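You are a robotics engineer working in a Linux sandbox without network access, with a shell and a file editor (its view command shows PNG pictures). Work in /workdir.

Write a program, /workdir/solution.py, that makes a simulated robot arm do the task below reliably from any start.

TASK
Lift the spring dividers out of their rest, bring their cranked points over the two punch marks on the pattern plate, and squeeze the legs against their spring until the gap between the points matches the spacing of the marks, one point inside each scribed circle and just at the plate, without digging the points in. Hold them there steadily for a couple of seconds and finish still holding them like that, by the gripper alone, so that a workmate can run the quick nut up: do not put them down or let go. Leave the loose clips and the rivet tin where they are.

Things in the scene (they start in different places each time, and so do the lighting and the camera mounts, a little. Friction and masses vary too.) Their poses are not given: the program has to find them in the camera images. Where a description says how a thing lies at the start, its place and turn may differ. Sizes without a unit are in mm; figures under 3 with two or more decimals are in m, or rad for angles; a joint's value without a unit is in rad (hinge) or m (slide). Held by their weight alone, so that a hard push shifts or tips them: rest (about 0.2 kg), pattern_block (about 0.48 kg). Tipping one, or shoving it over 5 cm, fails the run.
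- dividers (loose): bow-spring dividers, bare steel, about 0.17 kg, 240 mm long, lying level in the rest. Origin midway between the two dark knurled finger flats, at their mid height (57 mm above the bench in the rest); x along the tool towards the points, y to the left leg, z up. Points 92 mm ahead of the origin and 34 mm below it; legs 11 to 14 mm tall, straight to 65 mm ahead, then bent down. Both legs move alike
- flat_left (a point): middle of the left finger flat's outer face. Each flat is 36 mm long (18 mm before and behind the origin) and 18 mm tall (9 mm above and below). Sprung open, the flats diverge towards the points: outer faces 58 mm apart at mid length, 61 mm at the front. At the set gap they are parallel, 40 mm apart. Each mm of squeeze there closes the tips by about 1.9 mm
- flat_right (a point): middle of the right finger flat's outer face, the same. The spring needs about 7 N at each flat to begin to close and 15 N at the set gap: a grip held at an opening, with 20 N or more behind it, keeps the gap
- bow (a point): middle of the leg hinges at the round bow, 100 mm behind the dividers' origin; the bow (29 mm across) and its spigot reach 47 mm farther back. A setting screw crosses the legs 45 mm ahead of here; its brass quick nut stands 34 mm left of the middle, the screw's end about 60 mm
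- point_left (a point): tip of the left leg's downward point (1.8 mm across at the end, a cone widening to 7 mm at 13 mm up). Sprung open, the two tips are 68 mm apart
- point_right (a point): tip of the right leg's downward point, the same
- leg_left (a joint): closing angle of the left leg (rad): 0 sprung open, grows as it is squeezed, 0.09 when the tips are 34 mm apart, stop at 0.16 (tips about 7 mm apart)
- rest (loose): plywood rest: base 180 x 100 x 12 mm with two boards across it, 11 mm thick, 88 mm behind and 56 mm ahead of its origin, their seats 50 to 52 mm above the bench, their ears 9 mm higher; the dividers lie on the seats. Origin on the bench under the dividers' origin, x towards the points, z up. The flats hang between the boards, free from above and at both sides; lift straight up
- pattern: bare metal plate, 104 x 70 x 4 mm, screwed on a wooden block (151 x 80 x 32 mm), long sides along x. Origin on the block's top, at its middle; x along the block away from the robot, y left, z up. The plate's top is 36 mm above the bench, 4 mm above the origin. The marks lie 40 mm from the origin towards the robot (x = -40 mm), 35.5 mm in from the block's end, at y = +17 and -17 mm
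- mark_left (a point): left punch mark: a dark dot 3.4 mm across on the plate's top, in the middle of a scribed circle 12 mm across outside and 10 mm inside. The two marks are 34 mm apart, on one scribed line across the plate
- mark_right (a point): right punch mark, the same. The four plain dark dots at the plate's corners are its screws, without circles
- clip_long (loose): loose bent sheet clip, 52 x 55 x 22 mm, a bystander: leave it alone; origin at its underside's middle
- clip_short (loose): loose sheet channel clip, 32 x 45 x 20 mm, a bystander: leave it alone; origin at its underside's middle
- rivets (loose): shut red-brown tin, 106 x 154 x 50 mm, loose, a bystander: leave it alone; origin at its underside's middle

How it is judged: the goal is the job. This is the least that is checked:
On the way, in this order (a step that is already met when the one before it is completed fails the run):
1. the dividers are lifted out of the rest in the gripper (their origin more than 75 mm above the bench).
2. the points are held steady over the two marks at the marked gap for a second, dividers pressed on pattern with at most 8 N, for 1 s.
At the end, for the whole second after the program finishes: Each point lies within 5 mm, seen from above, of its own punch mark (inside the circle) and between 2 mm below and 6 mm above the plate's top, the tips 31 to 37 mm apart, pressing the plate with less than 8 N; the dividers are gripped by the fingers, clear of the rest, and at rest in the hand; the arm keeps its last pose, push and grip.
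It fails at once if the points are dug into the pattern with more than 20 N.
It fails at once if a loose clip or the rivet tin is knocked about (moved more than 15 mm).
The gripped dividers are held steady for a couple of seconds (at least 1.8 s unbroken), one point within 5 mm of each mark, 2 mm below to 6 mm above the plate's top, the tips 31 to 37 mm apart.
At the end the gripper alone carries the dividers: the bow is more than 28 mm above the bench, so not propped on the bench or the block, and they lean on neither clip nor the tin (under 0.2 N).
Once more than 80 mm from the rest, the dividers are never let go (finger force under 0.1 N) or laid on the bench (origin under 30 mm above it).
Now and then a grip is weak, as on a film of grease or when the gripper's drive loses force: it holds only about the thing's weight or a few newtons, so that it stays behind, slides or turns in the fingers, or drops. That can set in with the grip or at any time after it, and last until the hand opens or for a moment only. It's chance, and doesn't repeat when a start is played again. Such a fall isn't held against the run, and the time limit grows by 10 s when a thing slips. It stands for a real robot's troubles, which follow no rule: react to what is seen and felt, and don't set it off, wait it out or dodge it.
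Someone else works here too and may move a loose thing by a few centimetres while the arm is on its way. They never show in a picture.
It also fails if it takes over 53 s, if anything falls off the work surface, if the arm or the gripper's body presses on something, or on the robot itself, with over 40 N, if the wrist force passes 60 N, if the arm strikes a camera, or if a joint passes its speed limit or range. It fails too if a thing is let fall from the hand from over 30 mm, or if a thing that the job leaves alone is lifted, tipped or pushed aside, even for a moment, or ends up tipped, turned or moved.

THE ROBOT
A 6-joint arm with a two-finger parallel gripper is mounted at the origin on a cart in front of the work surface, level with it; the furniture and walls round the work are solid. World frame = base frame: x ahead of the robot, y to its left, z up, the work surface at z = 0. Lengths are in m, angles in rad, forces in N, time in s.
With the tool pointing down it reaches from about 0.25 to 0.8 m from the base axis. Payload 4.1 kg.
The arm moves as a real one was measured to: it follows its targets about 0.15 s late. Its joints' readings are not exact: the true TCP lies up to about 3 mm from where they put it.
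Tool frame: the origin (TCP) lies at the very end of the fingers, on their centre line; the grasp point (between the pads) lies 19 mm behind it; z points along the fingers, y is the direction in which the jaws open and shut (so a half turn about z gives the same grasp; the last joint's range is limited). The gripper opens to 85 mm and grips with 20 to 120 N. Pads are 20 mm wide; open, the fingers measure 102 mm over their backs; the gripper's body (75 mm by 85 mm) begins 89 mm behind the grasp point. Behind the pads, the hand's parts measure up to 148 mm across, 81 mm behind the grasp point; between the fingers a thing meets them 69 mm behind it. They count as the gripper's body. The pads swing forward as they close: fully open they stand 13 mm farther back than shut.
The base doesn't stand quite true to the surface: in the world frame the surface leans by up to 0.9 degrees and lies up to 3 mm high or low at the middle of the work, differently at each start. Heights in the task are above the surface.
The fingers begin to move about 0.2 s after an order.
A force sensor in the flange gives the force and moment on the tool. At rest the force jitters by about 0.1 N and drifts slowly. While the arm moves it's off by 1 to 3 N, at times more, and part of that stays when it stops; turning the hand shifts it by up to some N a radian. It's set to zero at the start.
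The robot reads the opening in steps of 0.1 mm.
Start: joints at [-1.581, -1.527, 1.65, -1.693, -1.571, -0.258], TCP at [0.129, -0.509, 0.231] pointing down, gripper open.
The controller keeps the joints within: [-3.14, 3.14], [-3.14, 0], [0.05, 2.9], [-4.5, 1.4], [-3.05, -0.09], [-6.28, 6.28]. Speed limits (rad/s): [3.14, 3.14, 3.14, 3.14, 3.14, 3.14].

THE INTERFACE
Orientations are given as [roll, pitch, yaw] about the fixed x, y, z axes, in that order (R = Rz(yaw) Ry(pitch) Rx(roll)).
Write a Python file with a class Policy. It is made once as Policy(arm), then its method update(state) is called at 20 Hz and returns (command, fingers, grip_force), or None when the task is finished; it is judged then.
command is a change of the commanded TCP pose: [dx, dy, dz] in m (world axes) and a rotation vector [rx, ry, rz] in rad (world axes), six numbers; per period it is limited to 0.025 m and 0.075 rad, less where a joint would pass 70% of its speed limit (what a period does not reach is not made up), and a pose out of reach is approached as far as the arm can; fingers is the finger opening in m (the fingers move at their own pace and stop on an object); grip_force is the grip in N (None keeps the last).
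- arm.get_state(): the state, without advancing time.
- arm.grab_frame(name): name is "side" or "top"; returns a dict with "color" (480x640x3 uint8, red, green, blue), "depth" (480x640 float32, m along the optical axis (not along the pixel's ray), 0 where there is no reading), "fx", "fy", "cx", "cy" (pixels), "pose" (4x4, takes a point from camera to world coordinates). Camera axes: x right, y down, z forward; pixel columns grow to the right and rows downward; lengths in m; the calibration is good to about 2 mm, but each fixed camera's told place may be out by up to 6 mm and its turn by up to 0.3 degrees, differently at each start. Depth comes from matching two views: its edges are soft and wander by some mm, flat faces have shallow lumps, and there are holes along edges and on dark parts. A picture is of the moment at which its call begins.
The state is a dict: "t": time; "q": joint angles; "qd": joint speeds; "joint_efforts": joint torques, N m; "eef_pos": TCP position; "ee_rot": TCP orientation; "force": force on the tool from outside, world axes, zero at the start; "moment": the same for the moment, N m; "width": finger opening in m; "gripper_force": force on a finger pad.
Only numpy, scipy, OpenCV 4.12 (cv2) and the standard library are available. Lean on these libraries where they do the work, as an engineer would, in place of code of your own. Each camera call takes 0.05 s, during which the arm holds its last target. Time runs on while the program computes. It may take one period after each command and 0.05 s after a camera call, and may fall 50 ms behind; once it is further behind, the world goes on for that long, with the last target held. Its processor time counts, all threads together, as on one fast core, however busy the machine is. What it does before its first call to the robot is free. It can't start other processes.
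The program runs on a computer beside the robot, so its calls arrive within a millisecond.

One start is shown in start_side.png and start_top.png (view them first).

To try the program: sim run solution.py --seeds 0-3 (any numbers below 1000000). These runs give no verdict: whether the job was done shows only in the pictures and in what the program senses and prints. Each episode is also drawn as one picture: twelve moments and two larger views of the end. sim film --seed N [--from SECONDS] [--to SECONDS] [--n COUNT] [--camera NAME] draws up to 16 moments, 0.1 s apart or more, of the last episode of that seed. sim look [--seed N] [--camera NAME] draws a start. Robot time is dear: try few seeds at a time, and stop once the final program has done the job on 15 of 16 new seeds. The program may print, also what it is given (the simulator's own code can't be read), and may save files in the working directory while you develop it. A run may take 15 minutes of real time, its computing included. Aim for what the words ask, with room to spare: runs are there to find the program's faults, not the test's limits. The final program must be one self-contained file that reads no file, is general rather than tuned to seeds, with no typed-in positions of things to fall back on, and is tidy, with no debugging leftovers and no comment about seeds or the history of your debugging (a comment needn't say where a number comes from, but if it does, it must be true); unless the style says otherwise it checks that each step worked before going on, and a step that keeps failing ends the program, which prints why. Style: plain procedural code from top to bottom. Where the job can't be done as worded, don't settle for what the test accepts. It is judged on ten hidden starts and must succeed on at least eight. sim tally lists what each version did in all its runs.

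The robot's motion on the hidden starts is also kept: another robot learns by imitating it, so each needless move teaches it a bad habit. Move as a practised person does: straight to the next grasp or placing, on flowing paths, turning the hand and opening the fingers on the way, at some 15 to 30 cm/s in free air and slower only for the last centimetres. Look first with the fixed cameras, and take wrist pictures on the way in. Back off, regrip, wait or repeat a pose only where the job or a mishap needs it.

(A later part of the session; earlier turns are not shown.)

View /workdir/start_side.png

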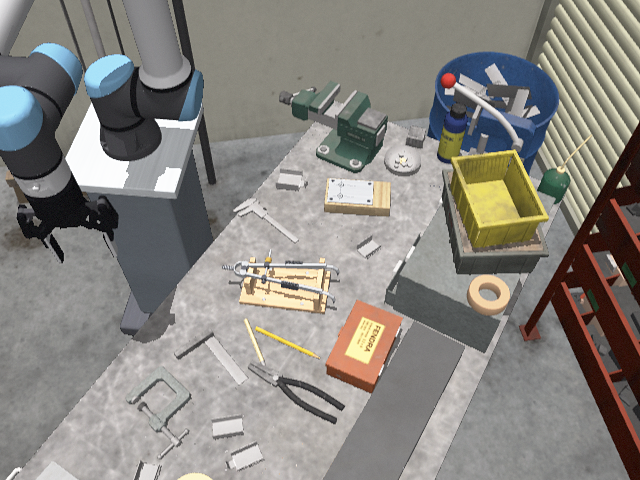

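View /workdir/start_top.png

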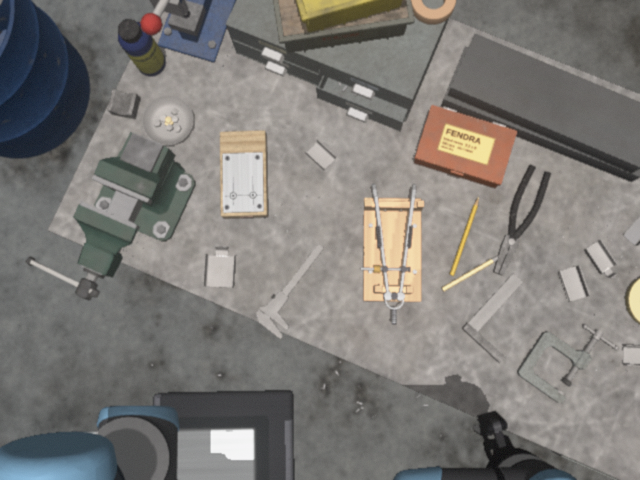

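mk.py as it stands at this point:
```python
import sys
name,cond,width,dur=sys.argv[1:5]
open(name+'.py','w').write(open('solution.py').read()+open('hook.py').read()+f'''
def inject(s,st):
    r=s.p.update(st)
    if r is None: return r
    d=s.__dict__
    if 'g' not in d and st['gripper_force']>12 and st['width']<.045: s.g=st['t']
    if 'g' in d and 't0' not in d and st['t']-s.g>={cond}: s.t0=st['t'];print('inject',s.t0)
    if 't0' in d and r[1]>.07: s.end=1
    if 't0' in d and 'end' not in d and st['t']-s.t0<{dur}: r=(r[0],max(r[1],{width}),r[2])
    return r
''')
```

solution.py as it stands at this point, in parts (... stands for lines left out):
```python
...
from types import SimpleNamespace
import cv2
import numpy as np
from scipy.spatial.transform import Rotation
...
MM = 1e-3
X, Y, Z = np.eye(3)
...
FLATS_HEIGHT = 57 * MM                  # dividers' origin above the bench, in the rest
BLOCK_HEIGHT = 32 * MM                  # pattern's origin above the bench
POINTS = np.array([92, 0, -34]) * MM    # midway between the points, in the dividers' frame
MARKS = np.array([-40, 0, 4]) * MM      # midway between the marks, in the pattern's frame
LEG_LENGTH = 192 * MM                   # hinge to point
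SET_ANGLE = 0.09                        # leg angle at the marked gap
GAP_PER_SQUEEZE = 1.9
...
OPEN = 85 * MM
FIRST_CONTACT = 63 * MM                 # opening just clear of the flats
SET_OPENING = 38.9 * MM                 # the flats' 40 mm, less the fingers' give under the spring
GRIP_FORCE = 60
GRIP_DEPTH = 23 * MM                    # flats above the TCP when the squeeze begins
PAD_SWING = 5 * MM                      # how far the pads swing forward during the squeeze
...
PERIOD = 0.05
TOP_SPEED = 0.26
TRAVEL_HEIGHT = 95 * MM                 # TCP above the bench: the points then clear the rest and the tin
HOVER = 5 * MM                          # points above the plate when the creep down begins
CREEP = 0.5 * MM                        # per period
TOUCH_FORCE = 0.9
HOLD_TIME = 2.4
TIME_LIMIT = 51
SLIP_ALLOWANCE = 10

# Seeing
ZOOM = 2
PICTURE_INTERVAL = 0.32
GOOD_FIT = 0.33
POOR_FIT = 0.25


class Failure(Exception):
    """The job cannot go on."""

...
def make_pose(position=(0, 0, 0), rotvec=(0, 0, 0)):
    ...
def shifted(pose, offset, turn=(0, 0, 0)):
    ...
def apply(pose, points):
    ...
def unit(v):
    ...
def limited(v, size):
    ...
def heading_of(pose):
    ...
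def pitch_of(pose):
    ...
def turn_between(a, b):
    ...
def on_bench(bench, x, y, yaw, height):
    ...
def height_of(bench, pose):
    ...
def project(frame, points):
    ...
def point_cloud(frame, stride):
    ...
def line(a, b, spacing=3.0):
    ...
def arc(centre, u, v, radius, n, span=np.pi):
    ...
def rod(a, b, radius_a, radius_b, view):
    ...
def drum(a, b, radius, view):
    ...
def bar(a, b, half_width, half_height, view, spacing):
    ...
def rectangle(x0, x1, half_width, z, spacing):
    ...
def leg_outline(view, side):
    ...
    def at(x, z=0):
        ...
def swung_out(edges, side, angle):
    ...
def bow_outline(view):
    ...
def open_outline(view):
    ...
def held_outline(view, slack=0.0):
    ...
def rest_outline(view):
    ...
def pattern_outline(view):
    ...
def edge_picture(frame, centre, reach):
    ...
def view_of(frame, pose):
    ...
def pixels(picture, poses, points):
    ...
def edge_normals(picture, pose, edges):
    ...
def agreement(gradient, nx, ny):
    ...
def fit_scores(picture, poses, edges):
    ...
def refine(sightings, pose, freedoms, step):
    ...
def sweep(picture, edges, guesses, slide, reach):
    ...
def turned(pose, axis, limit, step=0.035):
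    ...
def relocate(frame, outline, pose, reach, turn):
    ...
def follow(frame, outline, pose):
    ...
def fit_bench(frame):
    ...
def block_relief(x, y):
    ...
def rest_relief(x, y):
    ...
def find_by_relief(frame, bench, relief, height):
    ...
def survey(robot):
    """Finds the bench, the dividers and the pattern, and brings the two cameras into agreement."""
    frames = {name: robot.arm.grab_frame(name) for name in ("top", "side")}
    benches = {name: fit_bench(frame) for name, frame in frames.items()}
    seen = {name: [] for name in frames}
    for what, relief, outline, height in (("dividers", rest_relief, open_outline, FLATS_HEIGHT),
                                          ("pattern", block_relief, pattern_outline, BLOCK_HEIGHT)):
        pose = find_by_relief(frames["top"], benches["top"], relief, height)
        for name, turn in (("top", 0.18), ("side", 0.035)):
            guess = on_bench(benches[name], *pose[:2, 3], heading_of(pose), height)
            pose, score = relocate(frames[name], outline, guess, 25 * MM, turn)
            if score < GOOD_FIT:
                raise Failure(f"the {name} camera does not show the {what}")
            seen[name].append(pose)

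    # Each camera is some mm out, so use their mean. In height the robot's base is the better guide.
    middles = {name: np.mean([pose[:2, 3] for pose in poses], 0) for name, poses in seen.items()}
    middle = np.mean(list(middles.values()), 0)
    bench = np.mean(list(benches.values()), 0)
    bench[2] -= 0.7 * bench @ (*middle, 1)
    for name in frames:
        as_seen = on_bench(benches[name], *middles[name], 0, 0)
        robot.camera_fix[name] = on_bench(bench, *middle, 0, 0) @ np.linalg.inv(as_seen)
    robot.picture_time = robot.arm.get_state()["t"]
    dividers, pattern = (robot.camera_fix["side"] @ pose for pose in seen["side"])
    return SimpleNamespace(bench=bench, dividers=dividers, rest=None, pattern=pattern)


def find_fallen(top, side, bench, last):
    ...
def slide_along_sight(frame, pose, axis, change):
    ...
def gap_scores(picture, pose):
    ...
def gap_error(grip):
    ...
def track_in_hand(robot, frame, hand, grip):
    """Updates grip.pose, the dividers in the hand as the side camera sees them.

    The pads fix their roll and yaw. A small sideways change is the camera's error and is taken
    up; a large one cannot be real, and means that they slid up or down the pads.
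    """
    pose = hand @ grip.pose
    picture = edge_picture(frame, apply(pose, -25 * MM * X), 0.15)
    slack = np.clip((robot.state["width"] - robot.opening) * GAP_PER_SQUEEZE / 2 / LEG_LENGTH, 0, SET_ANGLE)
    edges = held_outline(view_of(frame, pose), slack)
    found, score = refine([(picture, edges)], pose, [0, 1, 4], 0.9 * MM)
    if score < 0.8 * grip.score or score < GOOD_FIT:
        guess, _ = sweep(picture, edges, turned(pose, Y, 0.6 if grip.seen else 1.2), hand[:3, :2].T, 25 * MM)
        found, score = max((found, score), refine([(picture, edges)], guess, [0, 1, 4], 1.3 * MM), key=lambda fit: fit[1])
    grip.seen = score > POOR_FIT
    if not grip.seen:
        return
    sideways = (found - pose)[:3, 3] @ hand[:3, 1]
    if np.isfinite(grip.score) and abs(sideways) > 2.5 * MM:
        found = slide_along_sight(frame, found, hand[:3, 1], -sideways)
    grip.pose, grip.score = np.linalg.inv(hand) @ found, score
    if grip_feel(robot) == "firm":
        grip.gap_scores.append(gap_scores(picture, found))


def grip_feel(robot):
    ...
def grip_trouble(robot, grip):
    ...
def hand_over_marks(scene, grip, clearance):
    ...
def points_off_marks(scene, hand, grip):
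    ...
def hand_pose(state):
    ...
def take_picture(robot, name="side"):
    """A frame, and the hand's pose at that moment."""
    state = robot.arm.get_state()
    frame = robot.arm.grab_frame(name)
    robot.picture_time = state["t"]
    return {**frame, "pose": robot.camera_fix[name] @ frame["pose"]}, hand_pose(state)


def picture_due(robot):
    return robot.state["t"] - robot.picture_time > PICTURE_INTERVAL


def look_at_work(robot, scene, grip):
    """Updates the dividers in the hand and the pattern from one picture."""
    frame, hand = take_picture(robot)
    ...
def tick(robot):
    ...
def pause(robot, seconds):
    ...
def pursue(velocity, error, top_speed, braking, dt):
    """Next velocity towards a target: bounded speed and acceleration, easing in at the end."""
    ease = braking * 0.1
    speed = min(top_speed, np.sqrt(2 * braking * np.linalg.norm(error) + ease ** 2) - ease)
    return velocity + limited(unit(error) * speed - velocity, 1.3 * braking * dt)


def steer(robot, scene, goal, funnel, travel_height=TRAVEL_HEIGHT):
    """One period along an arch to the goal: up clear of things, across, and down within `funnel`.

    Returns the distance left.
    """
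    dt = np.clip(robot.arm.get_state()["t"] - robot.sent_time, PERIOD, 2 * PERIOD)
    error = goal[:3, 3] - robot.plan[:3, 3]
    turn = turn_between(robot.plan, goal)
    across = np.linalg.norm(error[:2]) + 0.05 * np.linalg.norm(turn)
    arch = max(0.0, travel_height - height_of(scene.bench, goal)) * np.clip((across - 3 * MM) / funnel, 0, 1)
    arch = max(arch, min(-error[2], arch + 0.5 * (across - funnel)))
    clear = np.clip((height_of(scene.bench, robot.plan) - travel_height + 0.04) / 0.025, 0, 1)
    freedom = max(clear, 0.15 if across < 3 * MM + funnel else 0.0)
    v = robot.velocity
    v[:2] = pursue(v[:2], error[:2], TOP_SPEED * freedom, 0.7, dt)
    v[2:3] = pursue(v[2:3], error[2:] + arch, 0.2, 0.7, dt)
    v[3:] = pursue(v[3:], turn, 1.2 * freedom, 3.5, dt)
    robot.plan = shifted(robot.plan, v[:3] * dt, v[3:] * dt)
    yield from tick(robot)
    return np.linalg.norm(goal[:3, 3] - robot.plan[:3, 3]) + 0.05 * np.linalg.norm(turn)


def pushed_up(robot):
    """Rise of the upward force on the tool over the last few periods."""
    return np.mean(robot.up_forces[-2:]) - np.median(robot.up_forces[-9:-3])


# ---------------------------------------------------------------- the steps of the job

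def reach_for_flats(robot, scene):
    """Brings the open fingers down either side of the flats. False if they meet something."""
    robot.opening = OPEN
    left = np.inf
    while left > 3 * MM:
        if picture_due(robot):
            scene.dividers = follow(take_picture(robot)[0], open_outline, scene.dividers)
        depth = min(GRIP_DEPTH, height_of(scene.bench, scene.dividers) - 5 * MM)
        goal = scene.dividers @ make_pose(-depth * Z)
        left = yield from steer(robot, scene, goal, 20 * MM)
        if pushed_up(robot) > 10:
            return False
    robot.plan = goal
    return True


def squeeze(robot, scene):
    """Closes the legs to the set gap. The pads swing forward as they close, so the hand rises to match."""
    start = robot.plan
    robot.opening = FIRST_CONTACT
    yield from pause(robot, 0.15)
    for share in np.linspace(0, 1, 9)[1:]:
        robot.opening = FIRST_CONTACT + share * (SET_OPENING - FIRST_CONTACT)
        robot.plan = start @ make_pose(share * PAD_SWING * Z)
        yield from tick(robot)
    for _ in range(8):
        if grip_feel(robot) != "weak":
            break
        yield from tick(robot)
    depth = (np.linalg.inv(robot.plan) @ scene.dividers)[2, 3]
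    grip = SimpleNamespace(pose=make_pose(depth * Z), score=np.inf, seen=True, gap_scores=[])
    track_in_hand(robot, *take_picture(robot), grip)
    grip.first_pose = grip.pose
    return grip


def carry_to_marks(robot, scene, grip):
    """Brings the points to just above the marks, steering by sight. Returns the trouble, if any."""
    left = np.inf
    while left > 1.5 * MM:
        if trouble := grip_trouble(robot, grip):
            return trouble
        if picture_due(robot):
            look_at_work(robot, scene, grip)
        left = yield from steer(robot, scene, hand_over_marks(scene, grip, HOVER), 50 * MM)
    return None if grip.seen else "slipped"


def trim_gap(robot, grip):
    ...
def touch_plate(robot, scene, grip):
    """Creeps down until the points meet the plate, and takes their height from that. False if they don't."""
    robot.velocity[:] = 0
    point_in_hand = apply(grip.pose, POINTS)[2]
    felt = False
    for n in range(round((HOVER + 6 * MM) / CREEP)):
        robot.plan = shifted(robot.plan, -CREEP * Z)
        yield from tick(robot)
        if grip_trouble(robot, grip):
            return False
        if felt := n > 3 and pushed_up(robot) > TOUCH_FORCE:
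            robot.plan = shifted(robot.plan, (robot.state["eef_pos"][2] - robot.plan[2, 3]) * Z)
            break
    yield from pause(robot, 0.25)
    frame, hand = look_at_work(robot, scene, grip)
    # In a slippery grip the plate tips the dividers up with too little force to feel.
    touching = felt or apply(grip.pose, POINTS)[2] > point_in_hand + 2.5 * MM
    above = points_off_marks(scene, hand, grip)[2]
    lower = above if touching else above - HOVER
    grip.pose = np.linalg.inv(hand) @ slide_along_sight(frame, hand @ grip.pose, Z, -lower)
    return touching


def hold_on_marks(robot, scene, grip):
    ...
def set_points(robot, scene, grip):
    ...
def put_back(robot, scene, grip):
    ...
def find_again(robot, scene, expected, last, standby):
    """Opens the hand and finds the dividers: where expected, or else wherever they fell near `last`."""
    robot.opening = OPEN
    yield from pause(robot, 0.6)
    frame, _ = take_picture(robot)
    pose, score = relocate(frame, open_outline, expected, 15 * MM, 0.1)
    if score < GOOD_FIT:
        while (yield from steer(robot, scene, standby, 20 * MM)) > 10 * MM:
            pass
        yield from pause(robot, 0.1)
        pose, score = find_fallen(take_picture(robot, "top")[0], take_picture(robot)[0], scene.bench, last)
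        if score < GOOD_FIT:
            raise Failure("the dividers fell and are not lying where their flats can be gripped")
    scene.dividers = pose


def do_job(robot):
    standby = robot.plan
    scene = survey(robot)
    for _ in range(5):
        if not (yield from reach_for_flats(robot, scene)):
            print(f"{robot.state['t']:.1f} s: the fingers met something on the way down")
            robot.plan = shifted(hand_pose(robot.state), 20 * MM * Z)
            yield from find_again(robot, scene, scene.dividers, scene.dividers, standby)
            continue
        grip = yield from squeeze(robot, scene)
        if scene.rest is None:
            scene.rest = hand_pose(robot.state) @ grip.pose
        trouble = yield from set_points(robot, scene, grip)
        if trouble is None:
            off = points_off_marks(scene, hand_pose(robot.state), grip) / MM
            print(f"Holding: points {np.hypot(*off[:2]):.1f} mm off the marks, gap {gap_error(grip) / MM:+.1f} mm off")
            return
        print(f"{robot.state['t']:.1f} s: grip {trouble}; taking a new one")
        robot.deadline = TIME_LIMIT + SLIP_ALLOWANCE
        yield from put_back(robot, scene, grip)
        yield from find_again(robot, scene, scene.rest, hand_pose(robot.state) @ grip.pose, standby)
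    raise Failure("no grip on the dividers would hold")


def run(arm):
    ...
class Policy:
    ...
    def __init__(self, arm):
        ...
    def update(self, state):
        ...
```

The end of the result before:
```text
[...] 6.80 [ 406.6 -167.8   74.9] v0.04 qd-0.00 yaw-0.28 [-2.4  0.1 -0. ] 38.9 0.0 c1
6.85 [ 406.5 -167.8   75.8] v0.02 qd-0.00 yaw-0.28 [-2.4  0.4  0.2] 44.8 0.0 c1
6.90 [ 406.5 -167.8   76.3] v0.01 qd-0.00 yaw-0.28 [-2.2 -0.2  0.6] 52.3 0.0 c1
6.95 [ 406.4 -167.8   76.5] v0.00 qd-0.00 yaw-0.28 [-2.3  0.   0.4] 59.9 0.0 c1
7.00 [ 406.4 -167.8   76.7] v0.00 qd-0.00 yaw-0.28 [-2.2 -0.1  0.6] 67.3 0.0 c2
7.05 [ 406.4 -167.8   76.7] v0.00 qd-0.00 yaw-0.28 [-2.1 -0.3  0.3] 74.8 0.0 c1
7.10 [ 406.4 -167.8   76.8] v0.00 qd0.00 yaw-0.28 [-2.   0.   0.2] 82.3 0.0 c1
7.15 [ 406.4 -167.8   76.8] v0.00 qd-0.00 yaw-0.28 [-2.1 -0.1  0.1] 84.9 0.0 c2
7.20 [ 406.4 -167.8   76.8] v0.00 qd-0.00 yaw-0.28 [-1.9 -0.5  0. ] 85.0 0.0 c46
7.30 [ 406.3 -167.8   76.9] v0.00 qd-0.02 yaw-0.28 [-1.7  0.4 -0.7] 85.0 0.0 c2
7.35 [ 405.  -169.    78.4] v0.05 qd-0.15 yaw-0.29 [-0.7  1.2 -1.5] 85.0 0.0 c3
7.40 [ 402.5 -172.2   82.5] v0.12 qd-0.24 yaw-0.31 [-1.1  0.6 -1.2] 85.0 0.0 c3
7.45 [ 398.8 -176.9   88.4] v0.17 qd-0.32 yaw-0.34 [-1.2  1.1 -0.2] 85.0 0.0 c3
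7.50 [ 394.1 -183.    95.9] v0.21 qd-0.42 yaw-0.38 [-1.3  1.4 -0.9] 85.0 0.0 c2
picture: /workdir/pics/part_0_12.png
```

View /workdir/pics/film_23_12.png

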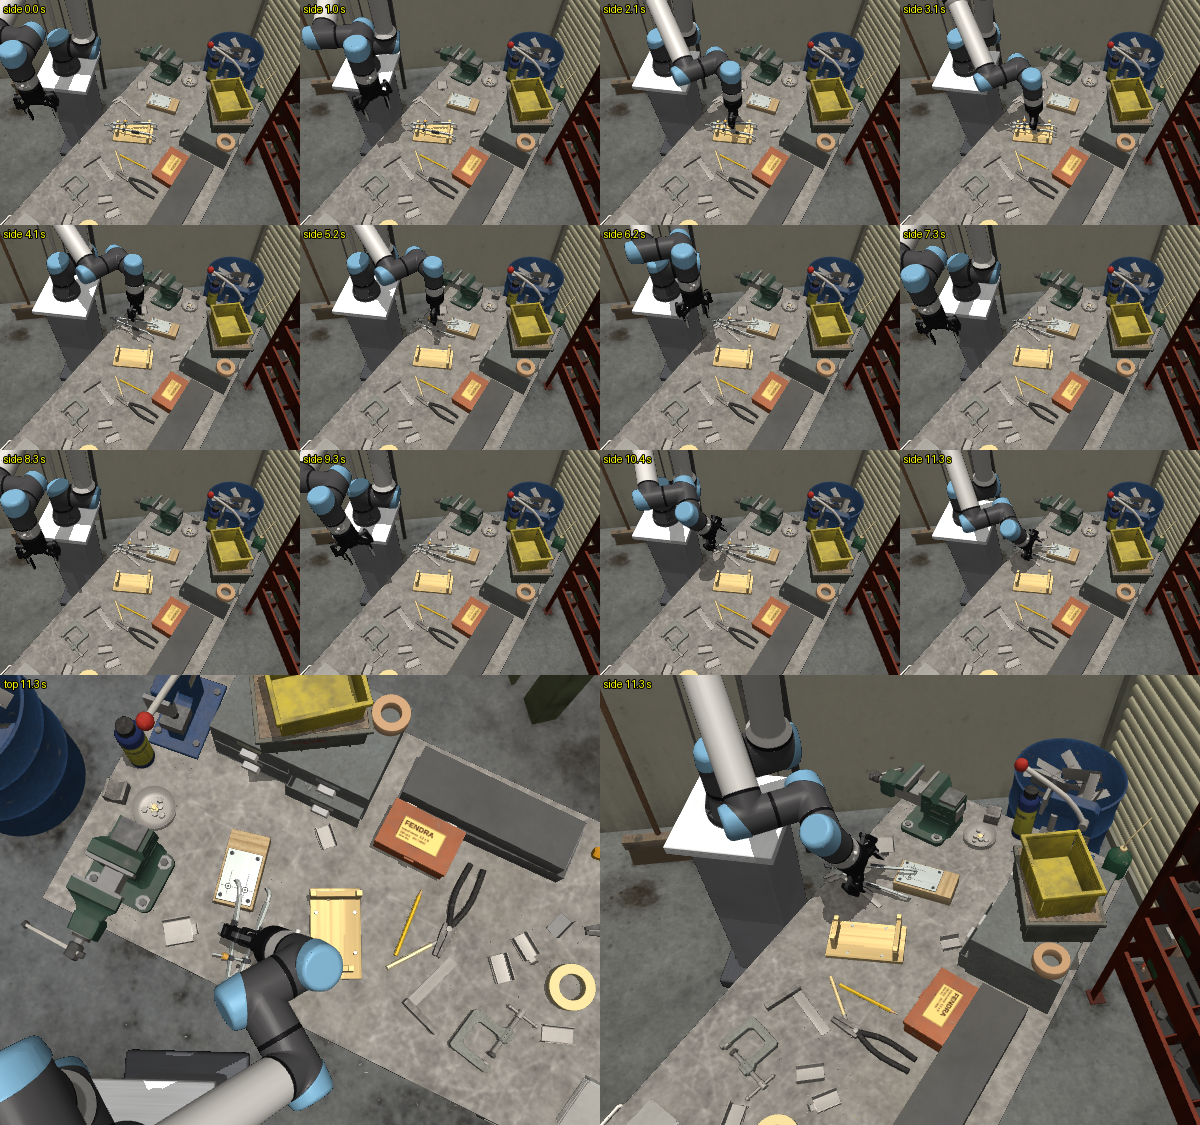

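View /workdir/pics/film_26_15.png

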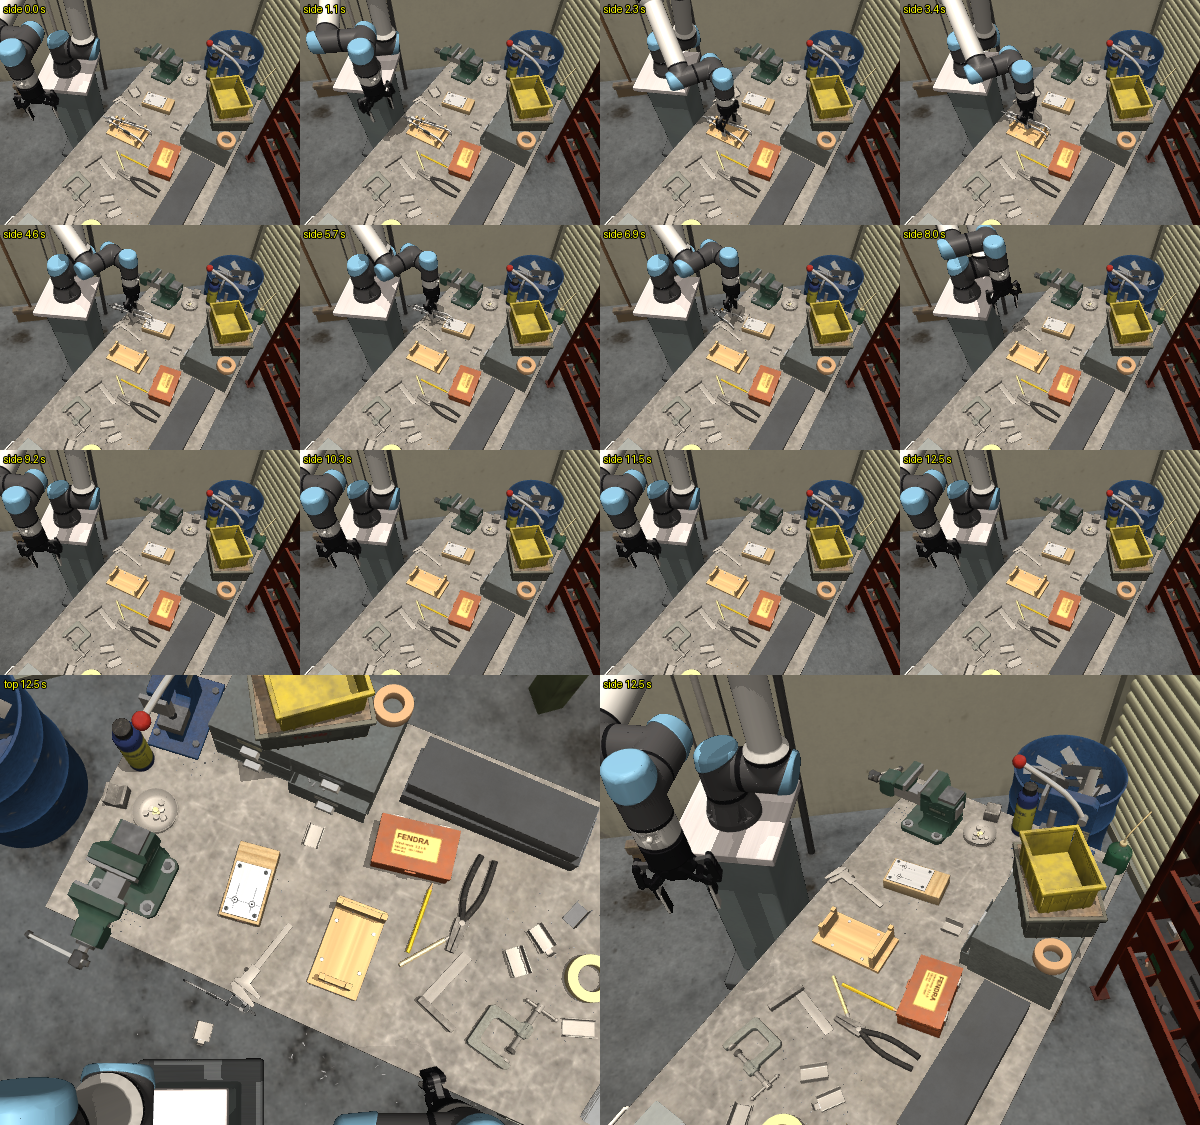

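```bash
cd /workdir; cat > t5.py <<'E'
import solution as S,numpy as np,pickle,glob,cv2,sys
from t4h import *
ims=[]
for f in sorted(glob.glob('log/r_*')):
    L=pickle.load(open(f,'rb'))
    if 'tr' not in L:continue
    print(f,' | '.join('%.1f %.1f %.1f %.1f'%t[1:5] for t in L['tr'][:7]))
    if '2691' in f:
        r=S.SimpleNamespace(arm=A(L),camera_fix={});sc=S.survey(r);print(np.degrees(sc.bench[:2]),[np.degrees(S.fit_bench(x[2])[:2]) for x in L['fr'][:2]])
        for t in L['tr'][:6]:
            n,st,fr=min((x for x in L['fr'] if x[0]=='side'),key=lambda x:abs(x[1]['t']-t[0]));fr={**fr,'pose':r.camera_fix['side']@fr['pose']}
            ims.append(draw(fr,S.held_outline,S.hand_pose(st)@S.make_pose(np.array(t[1:4])/1e3,np.radians(t[4])*S.Y),7))
cv2.imwrite('a.png',np.vstack([np.hstack(ims[i:i+2]) for i in(0,2,4)]))
E
cat > t4h.py <<'E'
import solution as S,numpy as np,cv2
class A:
    def __init__(s,d):s.d=d
    def grab_frame(s,n):return [x for x in s.d['fr'] if x[0]==n][0][2]
    def get_state(s):return {'t':0}
def draw(f,outline,pose,s=6,h=65):
    pts=outline(S.view_of(f,pose))[:,:3]/1e3;c=S.project(f,pose[:3,3]).astype(int)-[h+10,h*2//3]
    im=cv2.resize(np.pad(f['color'],((99,99),(99,99),(0,0)))[c[1]+99:c[1]+99+h*4//3,c[0]+99:c[0]+99+2*h,::-1],None,fx=s,fy=s,interpolation=cv2.INTER_CUBIC)
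    for q in (S.project(f,S.apply(pose,pts))-c+.5)*s-.5: cv2.circle(im,tuple(np.round(q).astype(int)),1,(0,0,255),-1)
    return im
E
python3 t5.py
```

View /workdir/a.png

```text
log/r_0.2596.pkl -1.0 0.5 18.0 -0.1 | -0.2 0.5 7.6 -0.1 | -0.2 0.5 7.6 -0.1 | -1.4 0.5 18.0 -0.3 | -1.1 0.2 18.0 0.1 | -1.4 0.2 18.0 -0.1 | -1.4 0.2 18.0 0.1
log/r_0.2622.pkl -0.6 -3.6 18.0 1.5 | 0.6 -4.9 18.0 1.7 | -0.8 -5.8 18.0 0.9 | -0.4 -6.7 18.0 0.9 | -1.7 -4.5 18.1 0.7 | -2.1 -4.2 18.1 0.3 | -1.3 -5.4 19.2 0.5
log/r_0.2691.pkl -2.8 0.9 18.0 -1.8 | -0.6 -0.9 18.1 -1.1 | -0.1 -2.7 18.1 -1.5 | 0.1 -2.7 18.1 -0.4 | 1.9 -2.7 21.3 -1.4 | 0.6 -1.8 21.2 -2.1 | -1.2 2.9 11.2 -5.3
[0.19042391 0.59383478] [array([0.12410928, 0.65011299]), array([0.25673855, 0.53755657])]
log/r_0.2696.pkl -0.5 -2.8 18.0 1.3 | -1.4 -2.8 18.0 1.3 | -1.4 -2.8 18.0 0.8 | -1.7 -2.5 18.0 1.1 | -2.1 -2.5 18.0 0.7 | -2.5 -2.5 18.0 0.1 | -2.0 -3.6 19.4 0.1
log/r_0.2753.pkl -0.9 -5.4 18.0 0.1 | -0.9 -5.4 18.0 -0.1 | -1.5 -5.9 18.0 0.2 | -1.5 -5.9 18.0 -0.5 | -1.5 -5.0 18.0 0.0 | -1.5 -5.0 18.0 -1.0 | -1.5 -4.6 17.5 -1.0
log/r_0.2807.pkl -1.5 1.5 18.0 -0.9 | -1.9 1.0 18.0 -0.7 | -1.9 -0.3 18.0 0.1 | -2.2 1.0 18.0 -0.1 | -2.2 1.0 18.0 -1.0 | -2.2 1.4 17.5 -1.0 | -2.2 1.4 17.5 -0.8
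log/r_0.2844.pkl -1.1 -0.5 18.0 -0.1 | -1.1 -1.0 18.0 0.4 | -1.1 -1.6 18.0 -0.1 | -1.1 -1.0 18.0 0.1 | -1.1 -1.6 18.0 0.1 | -1.1 -1.2 18.0 -0.2 | -0.9 -2.4 18.9 -0.2
log/r_0.2918.pkl -1.8 -0.1 18.0 -0.2 | -1.4 -0.5 18.0 0.0 | -0.7 -0.8 18.0 -0.3 | -0.3 -1.2 18.0 -0.1 | 0.0 -0.8 18.0 -0.3 | -0.5 -0.8 18.0 -0.8 | -0.8 -0.0 17.1 -0.6
log/r_0.2960.pkl -1.3 2.1 18.0 -1.4 | -1.3 1.6 18.0 -1.5 | -1.7 1.0 18.0 -1.5 | -0.8 0.7 18.0 -1.5 | -0.2 0.7 18.0 -0.9 | -0.8 0.7 18.0 -1.1 | -1.3 1.2 18.0 -1.4
log/r_0.3049.pkl -2.1 0.6 18.0 0.2 | -0.3 0.0 18.0 -0.1 | -1.8 -0.3 18.0 -0.9 | 0.4 -0.3 21.0 -0.7 | 0.7 0.6 21.0 -0.5 | 0.4 0.6 21.0 -0.5 | 0.4 0.6 21.0 -0.5
log/r_0.3067.pkl -0.4 -3.0 18.0 1.4 | -0.0 -3.4 18.0 1.4 | -0.0 -3.4 18.0 1.7 | -0.0 -3.4 18.0 1.7 | -0.5 -3.7 18.0 1.4 | -1.1 -4.1 18.0 0.6 | -0.3 -5.3 19.5 0.8
```

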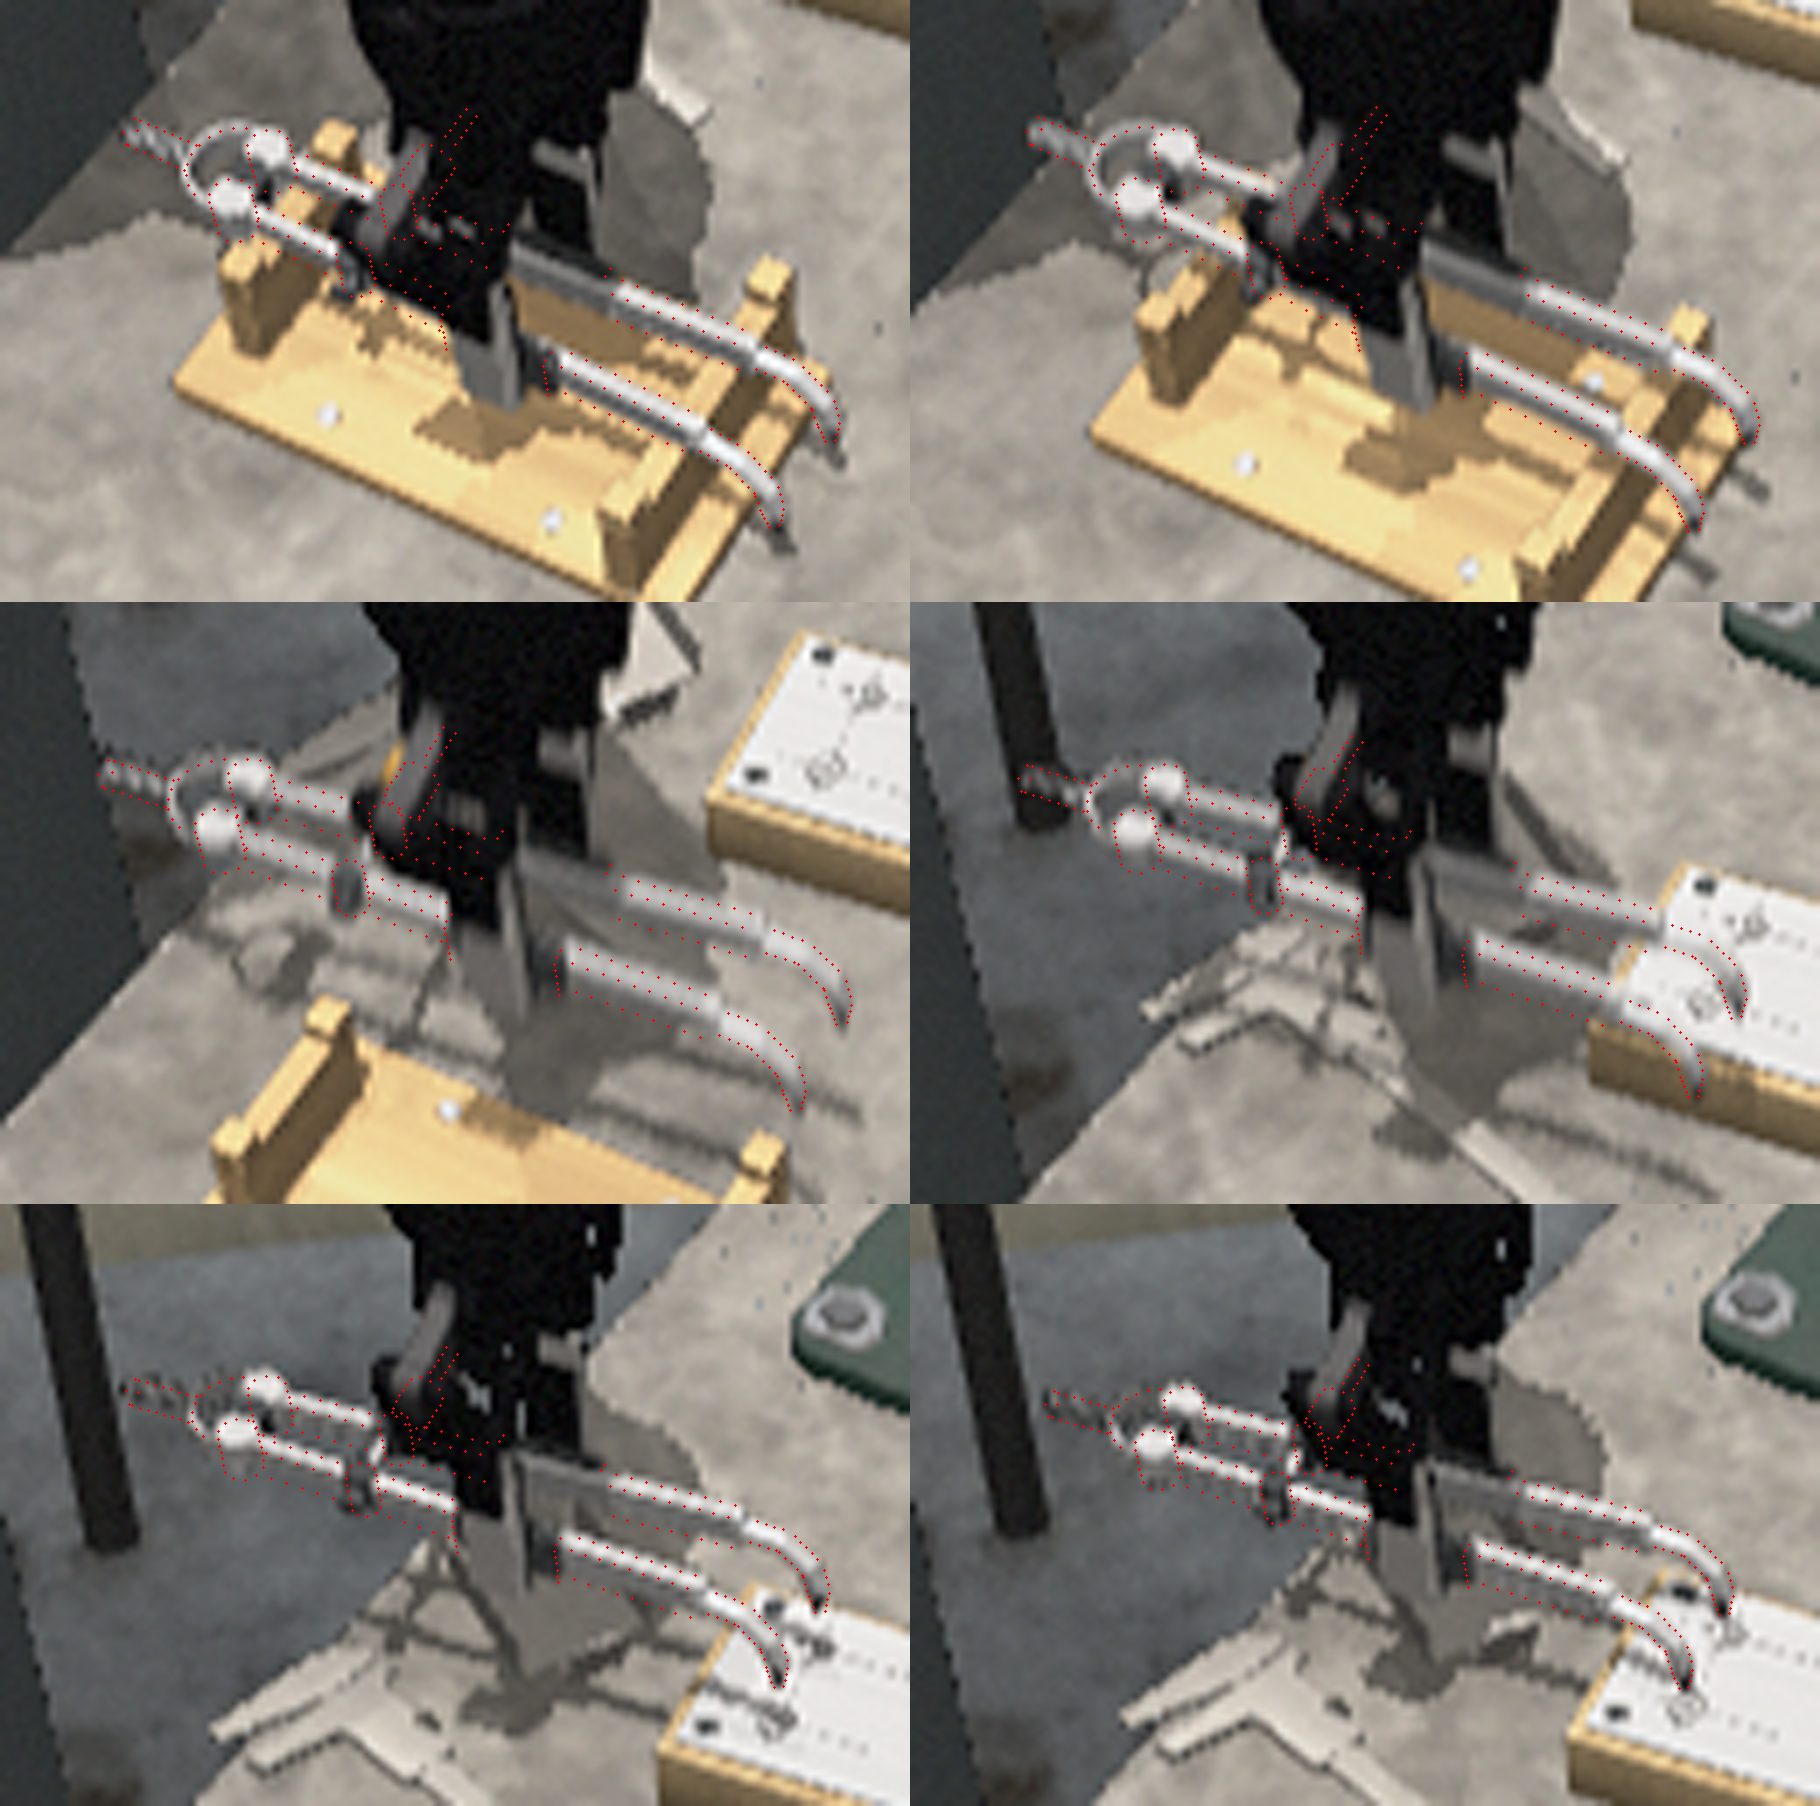

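```bash
cd /workdir; python3 - <<'E'
s=open('/workdir/solution.py').read()
def rep(a,b):
    global s
    assert s.count(a)==1,a
    s=s.replace(a,b)
rep('''    sideways = (found - pose)[:3, 3] @ hand[:3, 1]
    if np.isfinite(grip.score) and abs(sideways) > 2.5 * MM:
        found = slide_along_sight(frame, found, hand[:3, 1], -sideways)
''','''    if grip.first_pose is not None:
        sideways = (np.linalg.inv(hand) @ found)[1, 3] - grip.side
        if abs(sideways) > 4 * MM + PICTURE_LAG * np.linalg.norm(robot.velocity[:3]):
            found = slide_along_sight(frame, found, hand[:3, 1], -sideways)
''')
rep("GOOD_FIT = 0.33","PICTURE_LAG = 0.012                     # at most this much time between a picture and the arm's reading\nGOOD_FIT = 0.33")
rep("score=np.inf, seen=True,","first_pose=None, score=np.inf, seen=True,")
rep("    grip.first_pose = grip.pose\n","    grip.first_pose, grip.side = grip.pose, grip.pose[1, 3]\n")
rep("Z, -lower)\n","Z, -lower)\n    grip.side = grip.pose[1, 3]\n")
rep('''def picture_due(robot):
    return robot.state["t"] - robot.picture_time > PICTURE_INTERVAL''','''def picture_due(robot, interval=PICTURE_INTERVAL):
    return robot.state["t"] - robot.picture_time > interval''')
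rep('''        if picture_due(robot):
            look_at_work(robot, scene, grip)
        left''','''        if picture_due(robot, PICTURE_INTERVAL if left > 10 * MM else PICTURE_INTERVAL / 2):
            look_at_work(robot, scene, grip)
        left''')
rep("funnel, travel_height=TRAVEL_HEIGHT):","funnel, travel_height=TRAVEL_HEIGHT, sink_speed=0.2):")
rep("travel_height + 0.04) / 0.025","travel_height + 0.033) / 0.022")
rep("error[2:] + arch, 0.2, 0.7, dt)","error[2:] + arch, 0.2 if error[2] + arch > 0 else sink_speed, 0.7, dt)")
a=s.index("def reach_for_flats");b=s.index("def squeeze")
s=s[:a]+'''def grasp_pose(scene):
    """The hand pose round the flats, as deep as leaves the lower fingertip clear of the bench."""
    axes_up = abs(scene.dividers[2, :3])
    room = height_of(scene.bench, scene.dividers) - 3 * MM - axes_up[:2] @ (10 * MM, 38 * MM)
    depth = min(GRIP_DEPTH, room / axes_up[2])
    if depth < 12 * MM or scene.dividers[2, 2] < 0.75:
        raise Failure("the dividers lie so that the fingers cannot reach their flats")
    return scene.dividers @ make_pose(-depth * Z)


def reach_for_flats(robot, scene, wary):
    """Brings the open fingers down either side of the flats. False if they meet something.

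    wary: the dividers fell, so other things may lie under the fingers; feel the way down.
    """
    robot.opening = OPEN
    left = np.inf
    while left > 3 * MM:
        if picture_due(robot):
            scene.dividers = follow(take_picture(robot)[0], open_outline, scene.dividers)
        goal = grasp_pose(scene)
        above = np.clip(robot.plan[2, 3] - goal[2, 3], 0, 50 * MM)
        on_axis = shifted(goal, above * (goal[:3, 2] / goal[2, 2] - Z))
        left = yield from steer(robot, scene, on_axis, 20 * MM, sink_speed=0.03 if wary and above < 50 * MM else 0.2)
        if pushed_up(robot) > 7:
            robot.plan = hand_pose(robot.state) @ make_pose(20 * MM * Z)
            return False
    robot.plan = goal
    return True


'''+s[b:]
rep('''            robot.plan = shifted(hand_pose(robot.state), 20 * MM * Z)
''','')
rep("reach_for_flats(robot, scene)):","reach_for_flats(robot, scene, wary=scene.fallen)):")
rep("rest=None, pattern=pattern","rest=None, fallen=False, pattern=pattern")
rep('''expected, 15 * MM, 0.1)
    if score < GOOD_FIT:''','''expected, 25 * MM, 0.14)
    scene.fallen = score < GOOD_FIT
    if scene.fallen:''')
rep("reach_for_flats(robot, scene, wary=scene.fallen)","reach_for_flats(robot, scene)")
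rep("def reach_for_flats(robot, scene, wary):","def reach_for_flats(robot, scene):")
rep("    wary: the dividers fell, so other things may lie under the fingers; feel the way down.","    After a fall other things may lie under the fingers, so they then feel their way down.")
rep("        left = yield from steer(robot, scene, on_axis, 20 * MM, sink_speed=0.03 if wary and above < 50 * MM else 0.2)","        sink_speed = 0.03 if scene.fallen and above < 50 * MM else 0.2\n        left = yield from steer(robot, scene, on_axis, 20 * MM, sink_speed=sink_speed)")
open('/workdir/solution.py','w').write(s)
h=open('/workdir/hook.py').read()
h+='''
_f=find_fallen
def find_fallen(top,side,b,last):
    p,s=_f(top,side,b,last);print('fallen',(p[:3,3]*1e3).round(1),Rotation.from_matrix(p[:3,:3]).as_euler('xyz',degrees=True).round(1),s)
    _pk.dump((top,side,b,last,p),open('/workdir/log/f_%.4f.pkl'%last[0,3],'wb'));return p,s
'''
open('/workdir/hook.py','w').write(h)
E
python3 mk.py i_drop 0.6 0.07 0.4;python3 mk.py i_drop2 0.35 0.066 0.25; sim run i_drop.py --seeds 12;sim run i_drop2.py --seeds 16-18
```

```text
seed 12: ran (18.19 s, 1.84 s of it while the program computed)
  peaks (forces smoothed over 0.04 s; joint_speed as a share of its limit): {'wrist_N': 5.17, 'joint_speed': 0.3}
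  printed:
    inject 3.6
    4.0 s: grip weak; taking a new one
    fallen [ 431.6 -245.7   22.1] [  2.5  -7.  -24.6] 0.5908583
    slide [0. 0. 1.] -1.0
    Holding: points 0.8 mm off the marks, gap -0.3 mm off
    minscore 0.3 inhand [(16.54, -1.9, 2.7, 12.0, 0.4, 0.43, True, 39.2)]
    r_0.2601
seed 12 drawn, picture: /workdir/pics/film_27_12.png
1 run
seed 16: ran (20.19 s, 2.19 s of it while the program computed)
  peaks (forces smoothed over 0.04 s; joint_speed as a share of its limit): {'wrist_N': 3.14, 'joint_speed': 0.29}; upsets: ['pattern_block was moved 20 mm at 3.9 s']
  printed:
    inject 3.6583
    4.2 s: grip weak; taking a new one
    fallen [ 495.1 -277.7   22. ] [ 0.2 -7.6  2.7] 0.64128304
    slide [0. 0. 1.] 2.9
    15.6 s: the points are not steady on the marks; setting them again
    slide [0. 0. 1.] -0.4
    Holding: points 0.4 mm off the marks, gap -0.4 mm off
    minscore 0.47 inhand [(18.54, 0.4, -8.2, 14.7, 1.6, 0.49, True, 39.2)]
    r_0.2698
seed 17: ran (9.49 s, 1.54 s of it while the program computed)
  peaks (forces smoothed over 0.04 s; joint_speed as a share of its limit): {'wrist_N': 2.91, 'joint_speed': 0.38}
  printed:
    inject 3.4083
    slide [-0.  1.  0.] 11.2
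    3.9 s: grip weak; taking a new one
    fallen [ 453.3 -306.8   31.2] [-26.8  -9.5 -13.6] 0.51853365
    Stopped: the dividers lie so that the fingers cannot reach their flats
    minscore 0.5 inhand [(3.81, 0.9, -1.8, 3.1, 1.1, 0.5, True, 65.6)]
    r_0.2854
seed 18: ran (19.72 s, 1.88 s of it while the program computed)
  peaks (forces smoothed over 0.04 s; joint_speed as a share of its limit): {'wrist_N': 26.28, 'joint_speed': 0.47}; upsets: ['pattern_block was moved 35 mm at 3.8 s']
  printed:
    inject 3.3333
    3.8 s: grip weak; taking a new one
    fallen [ 443.1 -298.5   28.2] [-17.3 -10.  -19.9] 0.41317993
    slide [0.3 1.  0. ] 4.3
    slide [0. 0. 1.] 15.5
    14.9 s: the points are not steady on the marks; setting them again
    slide [0. 0. 1.] -2.8
    Holding: points 1.8 mm off the marks, gap +0.4 mm off
    minscore 0.28 inhand [(18.07, 2.1, -3.6, 15.5, 1.0, 0.28, True, 39.2)]
    r_0.2465
seed 16 drawn, picture: /workdir/pics/film_30_16.png
seed 17 drawn, picture: /workdir/pics/film_30_17.png
seed 18 drawn, picture: /workdir/pics/film_30_18.png
3 run
```

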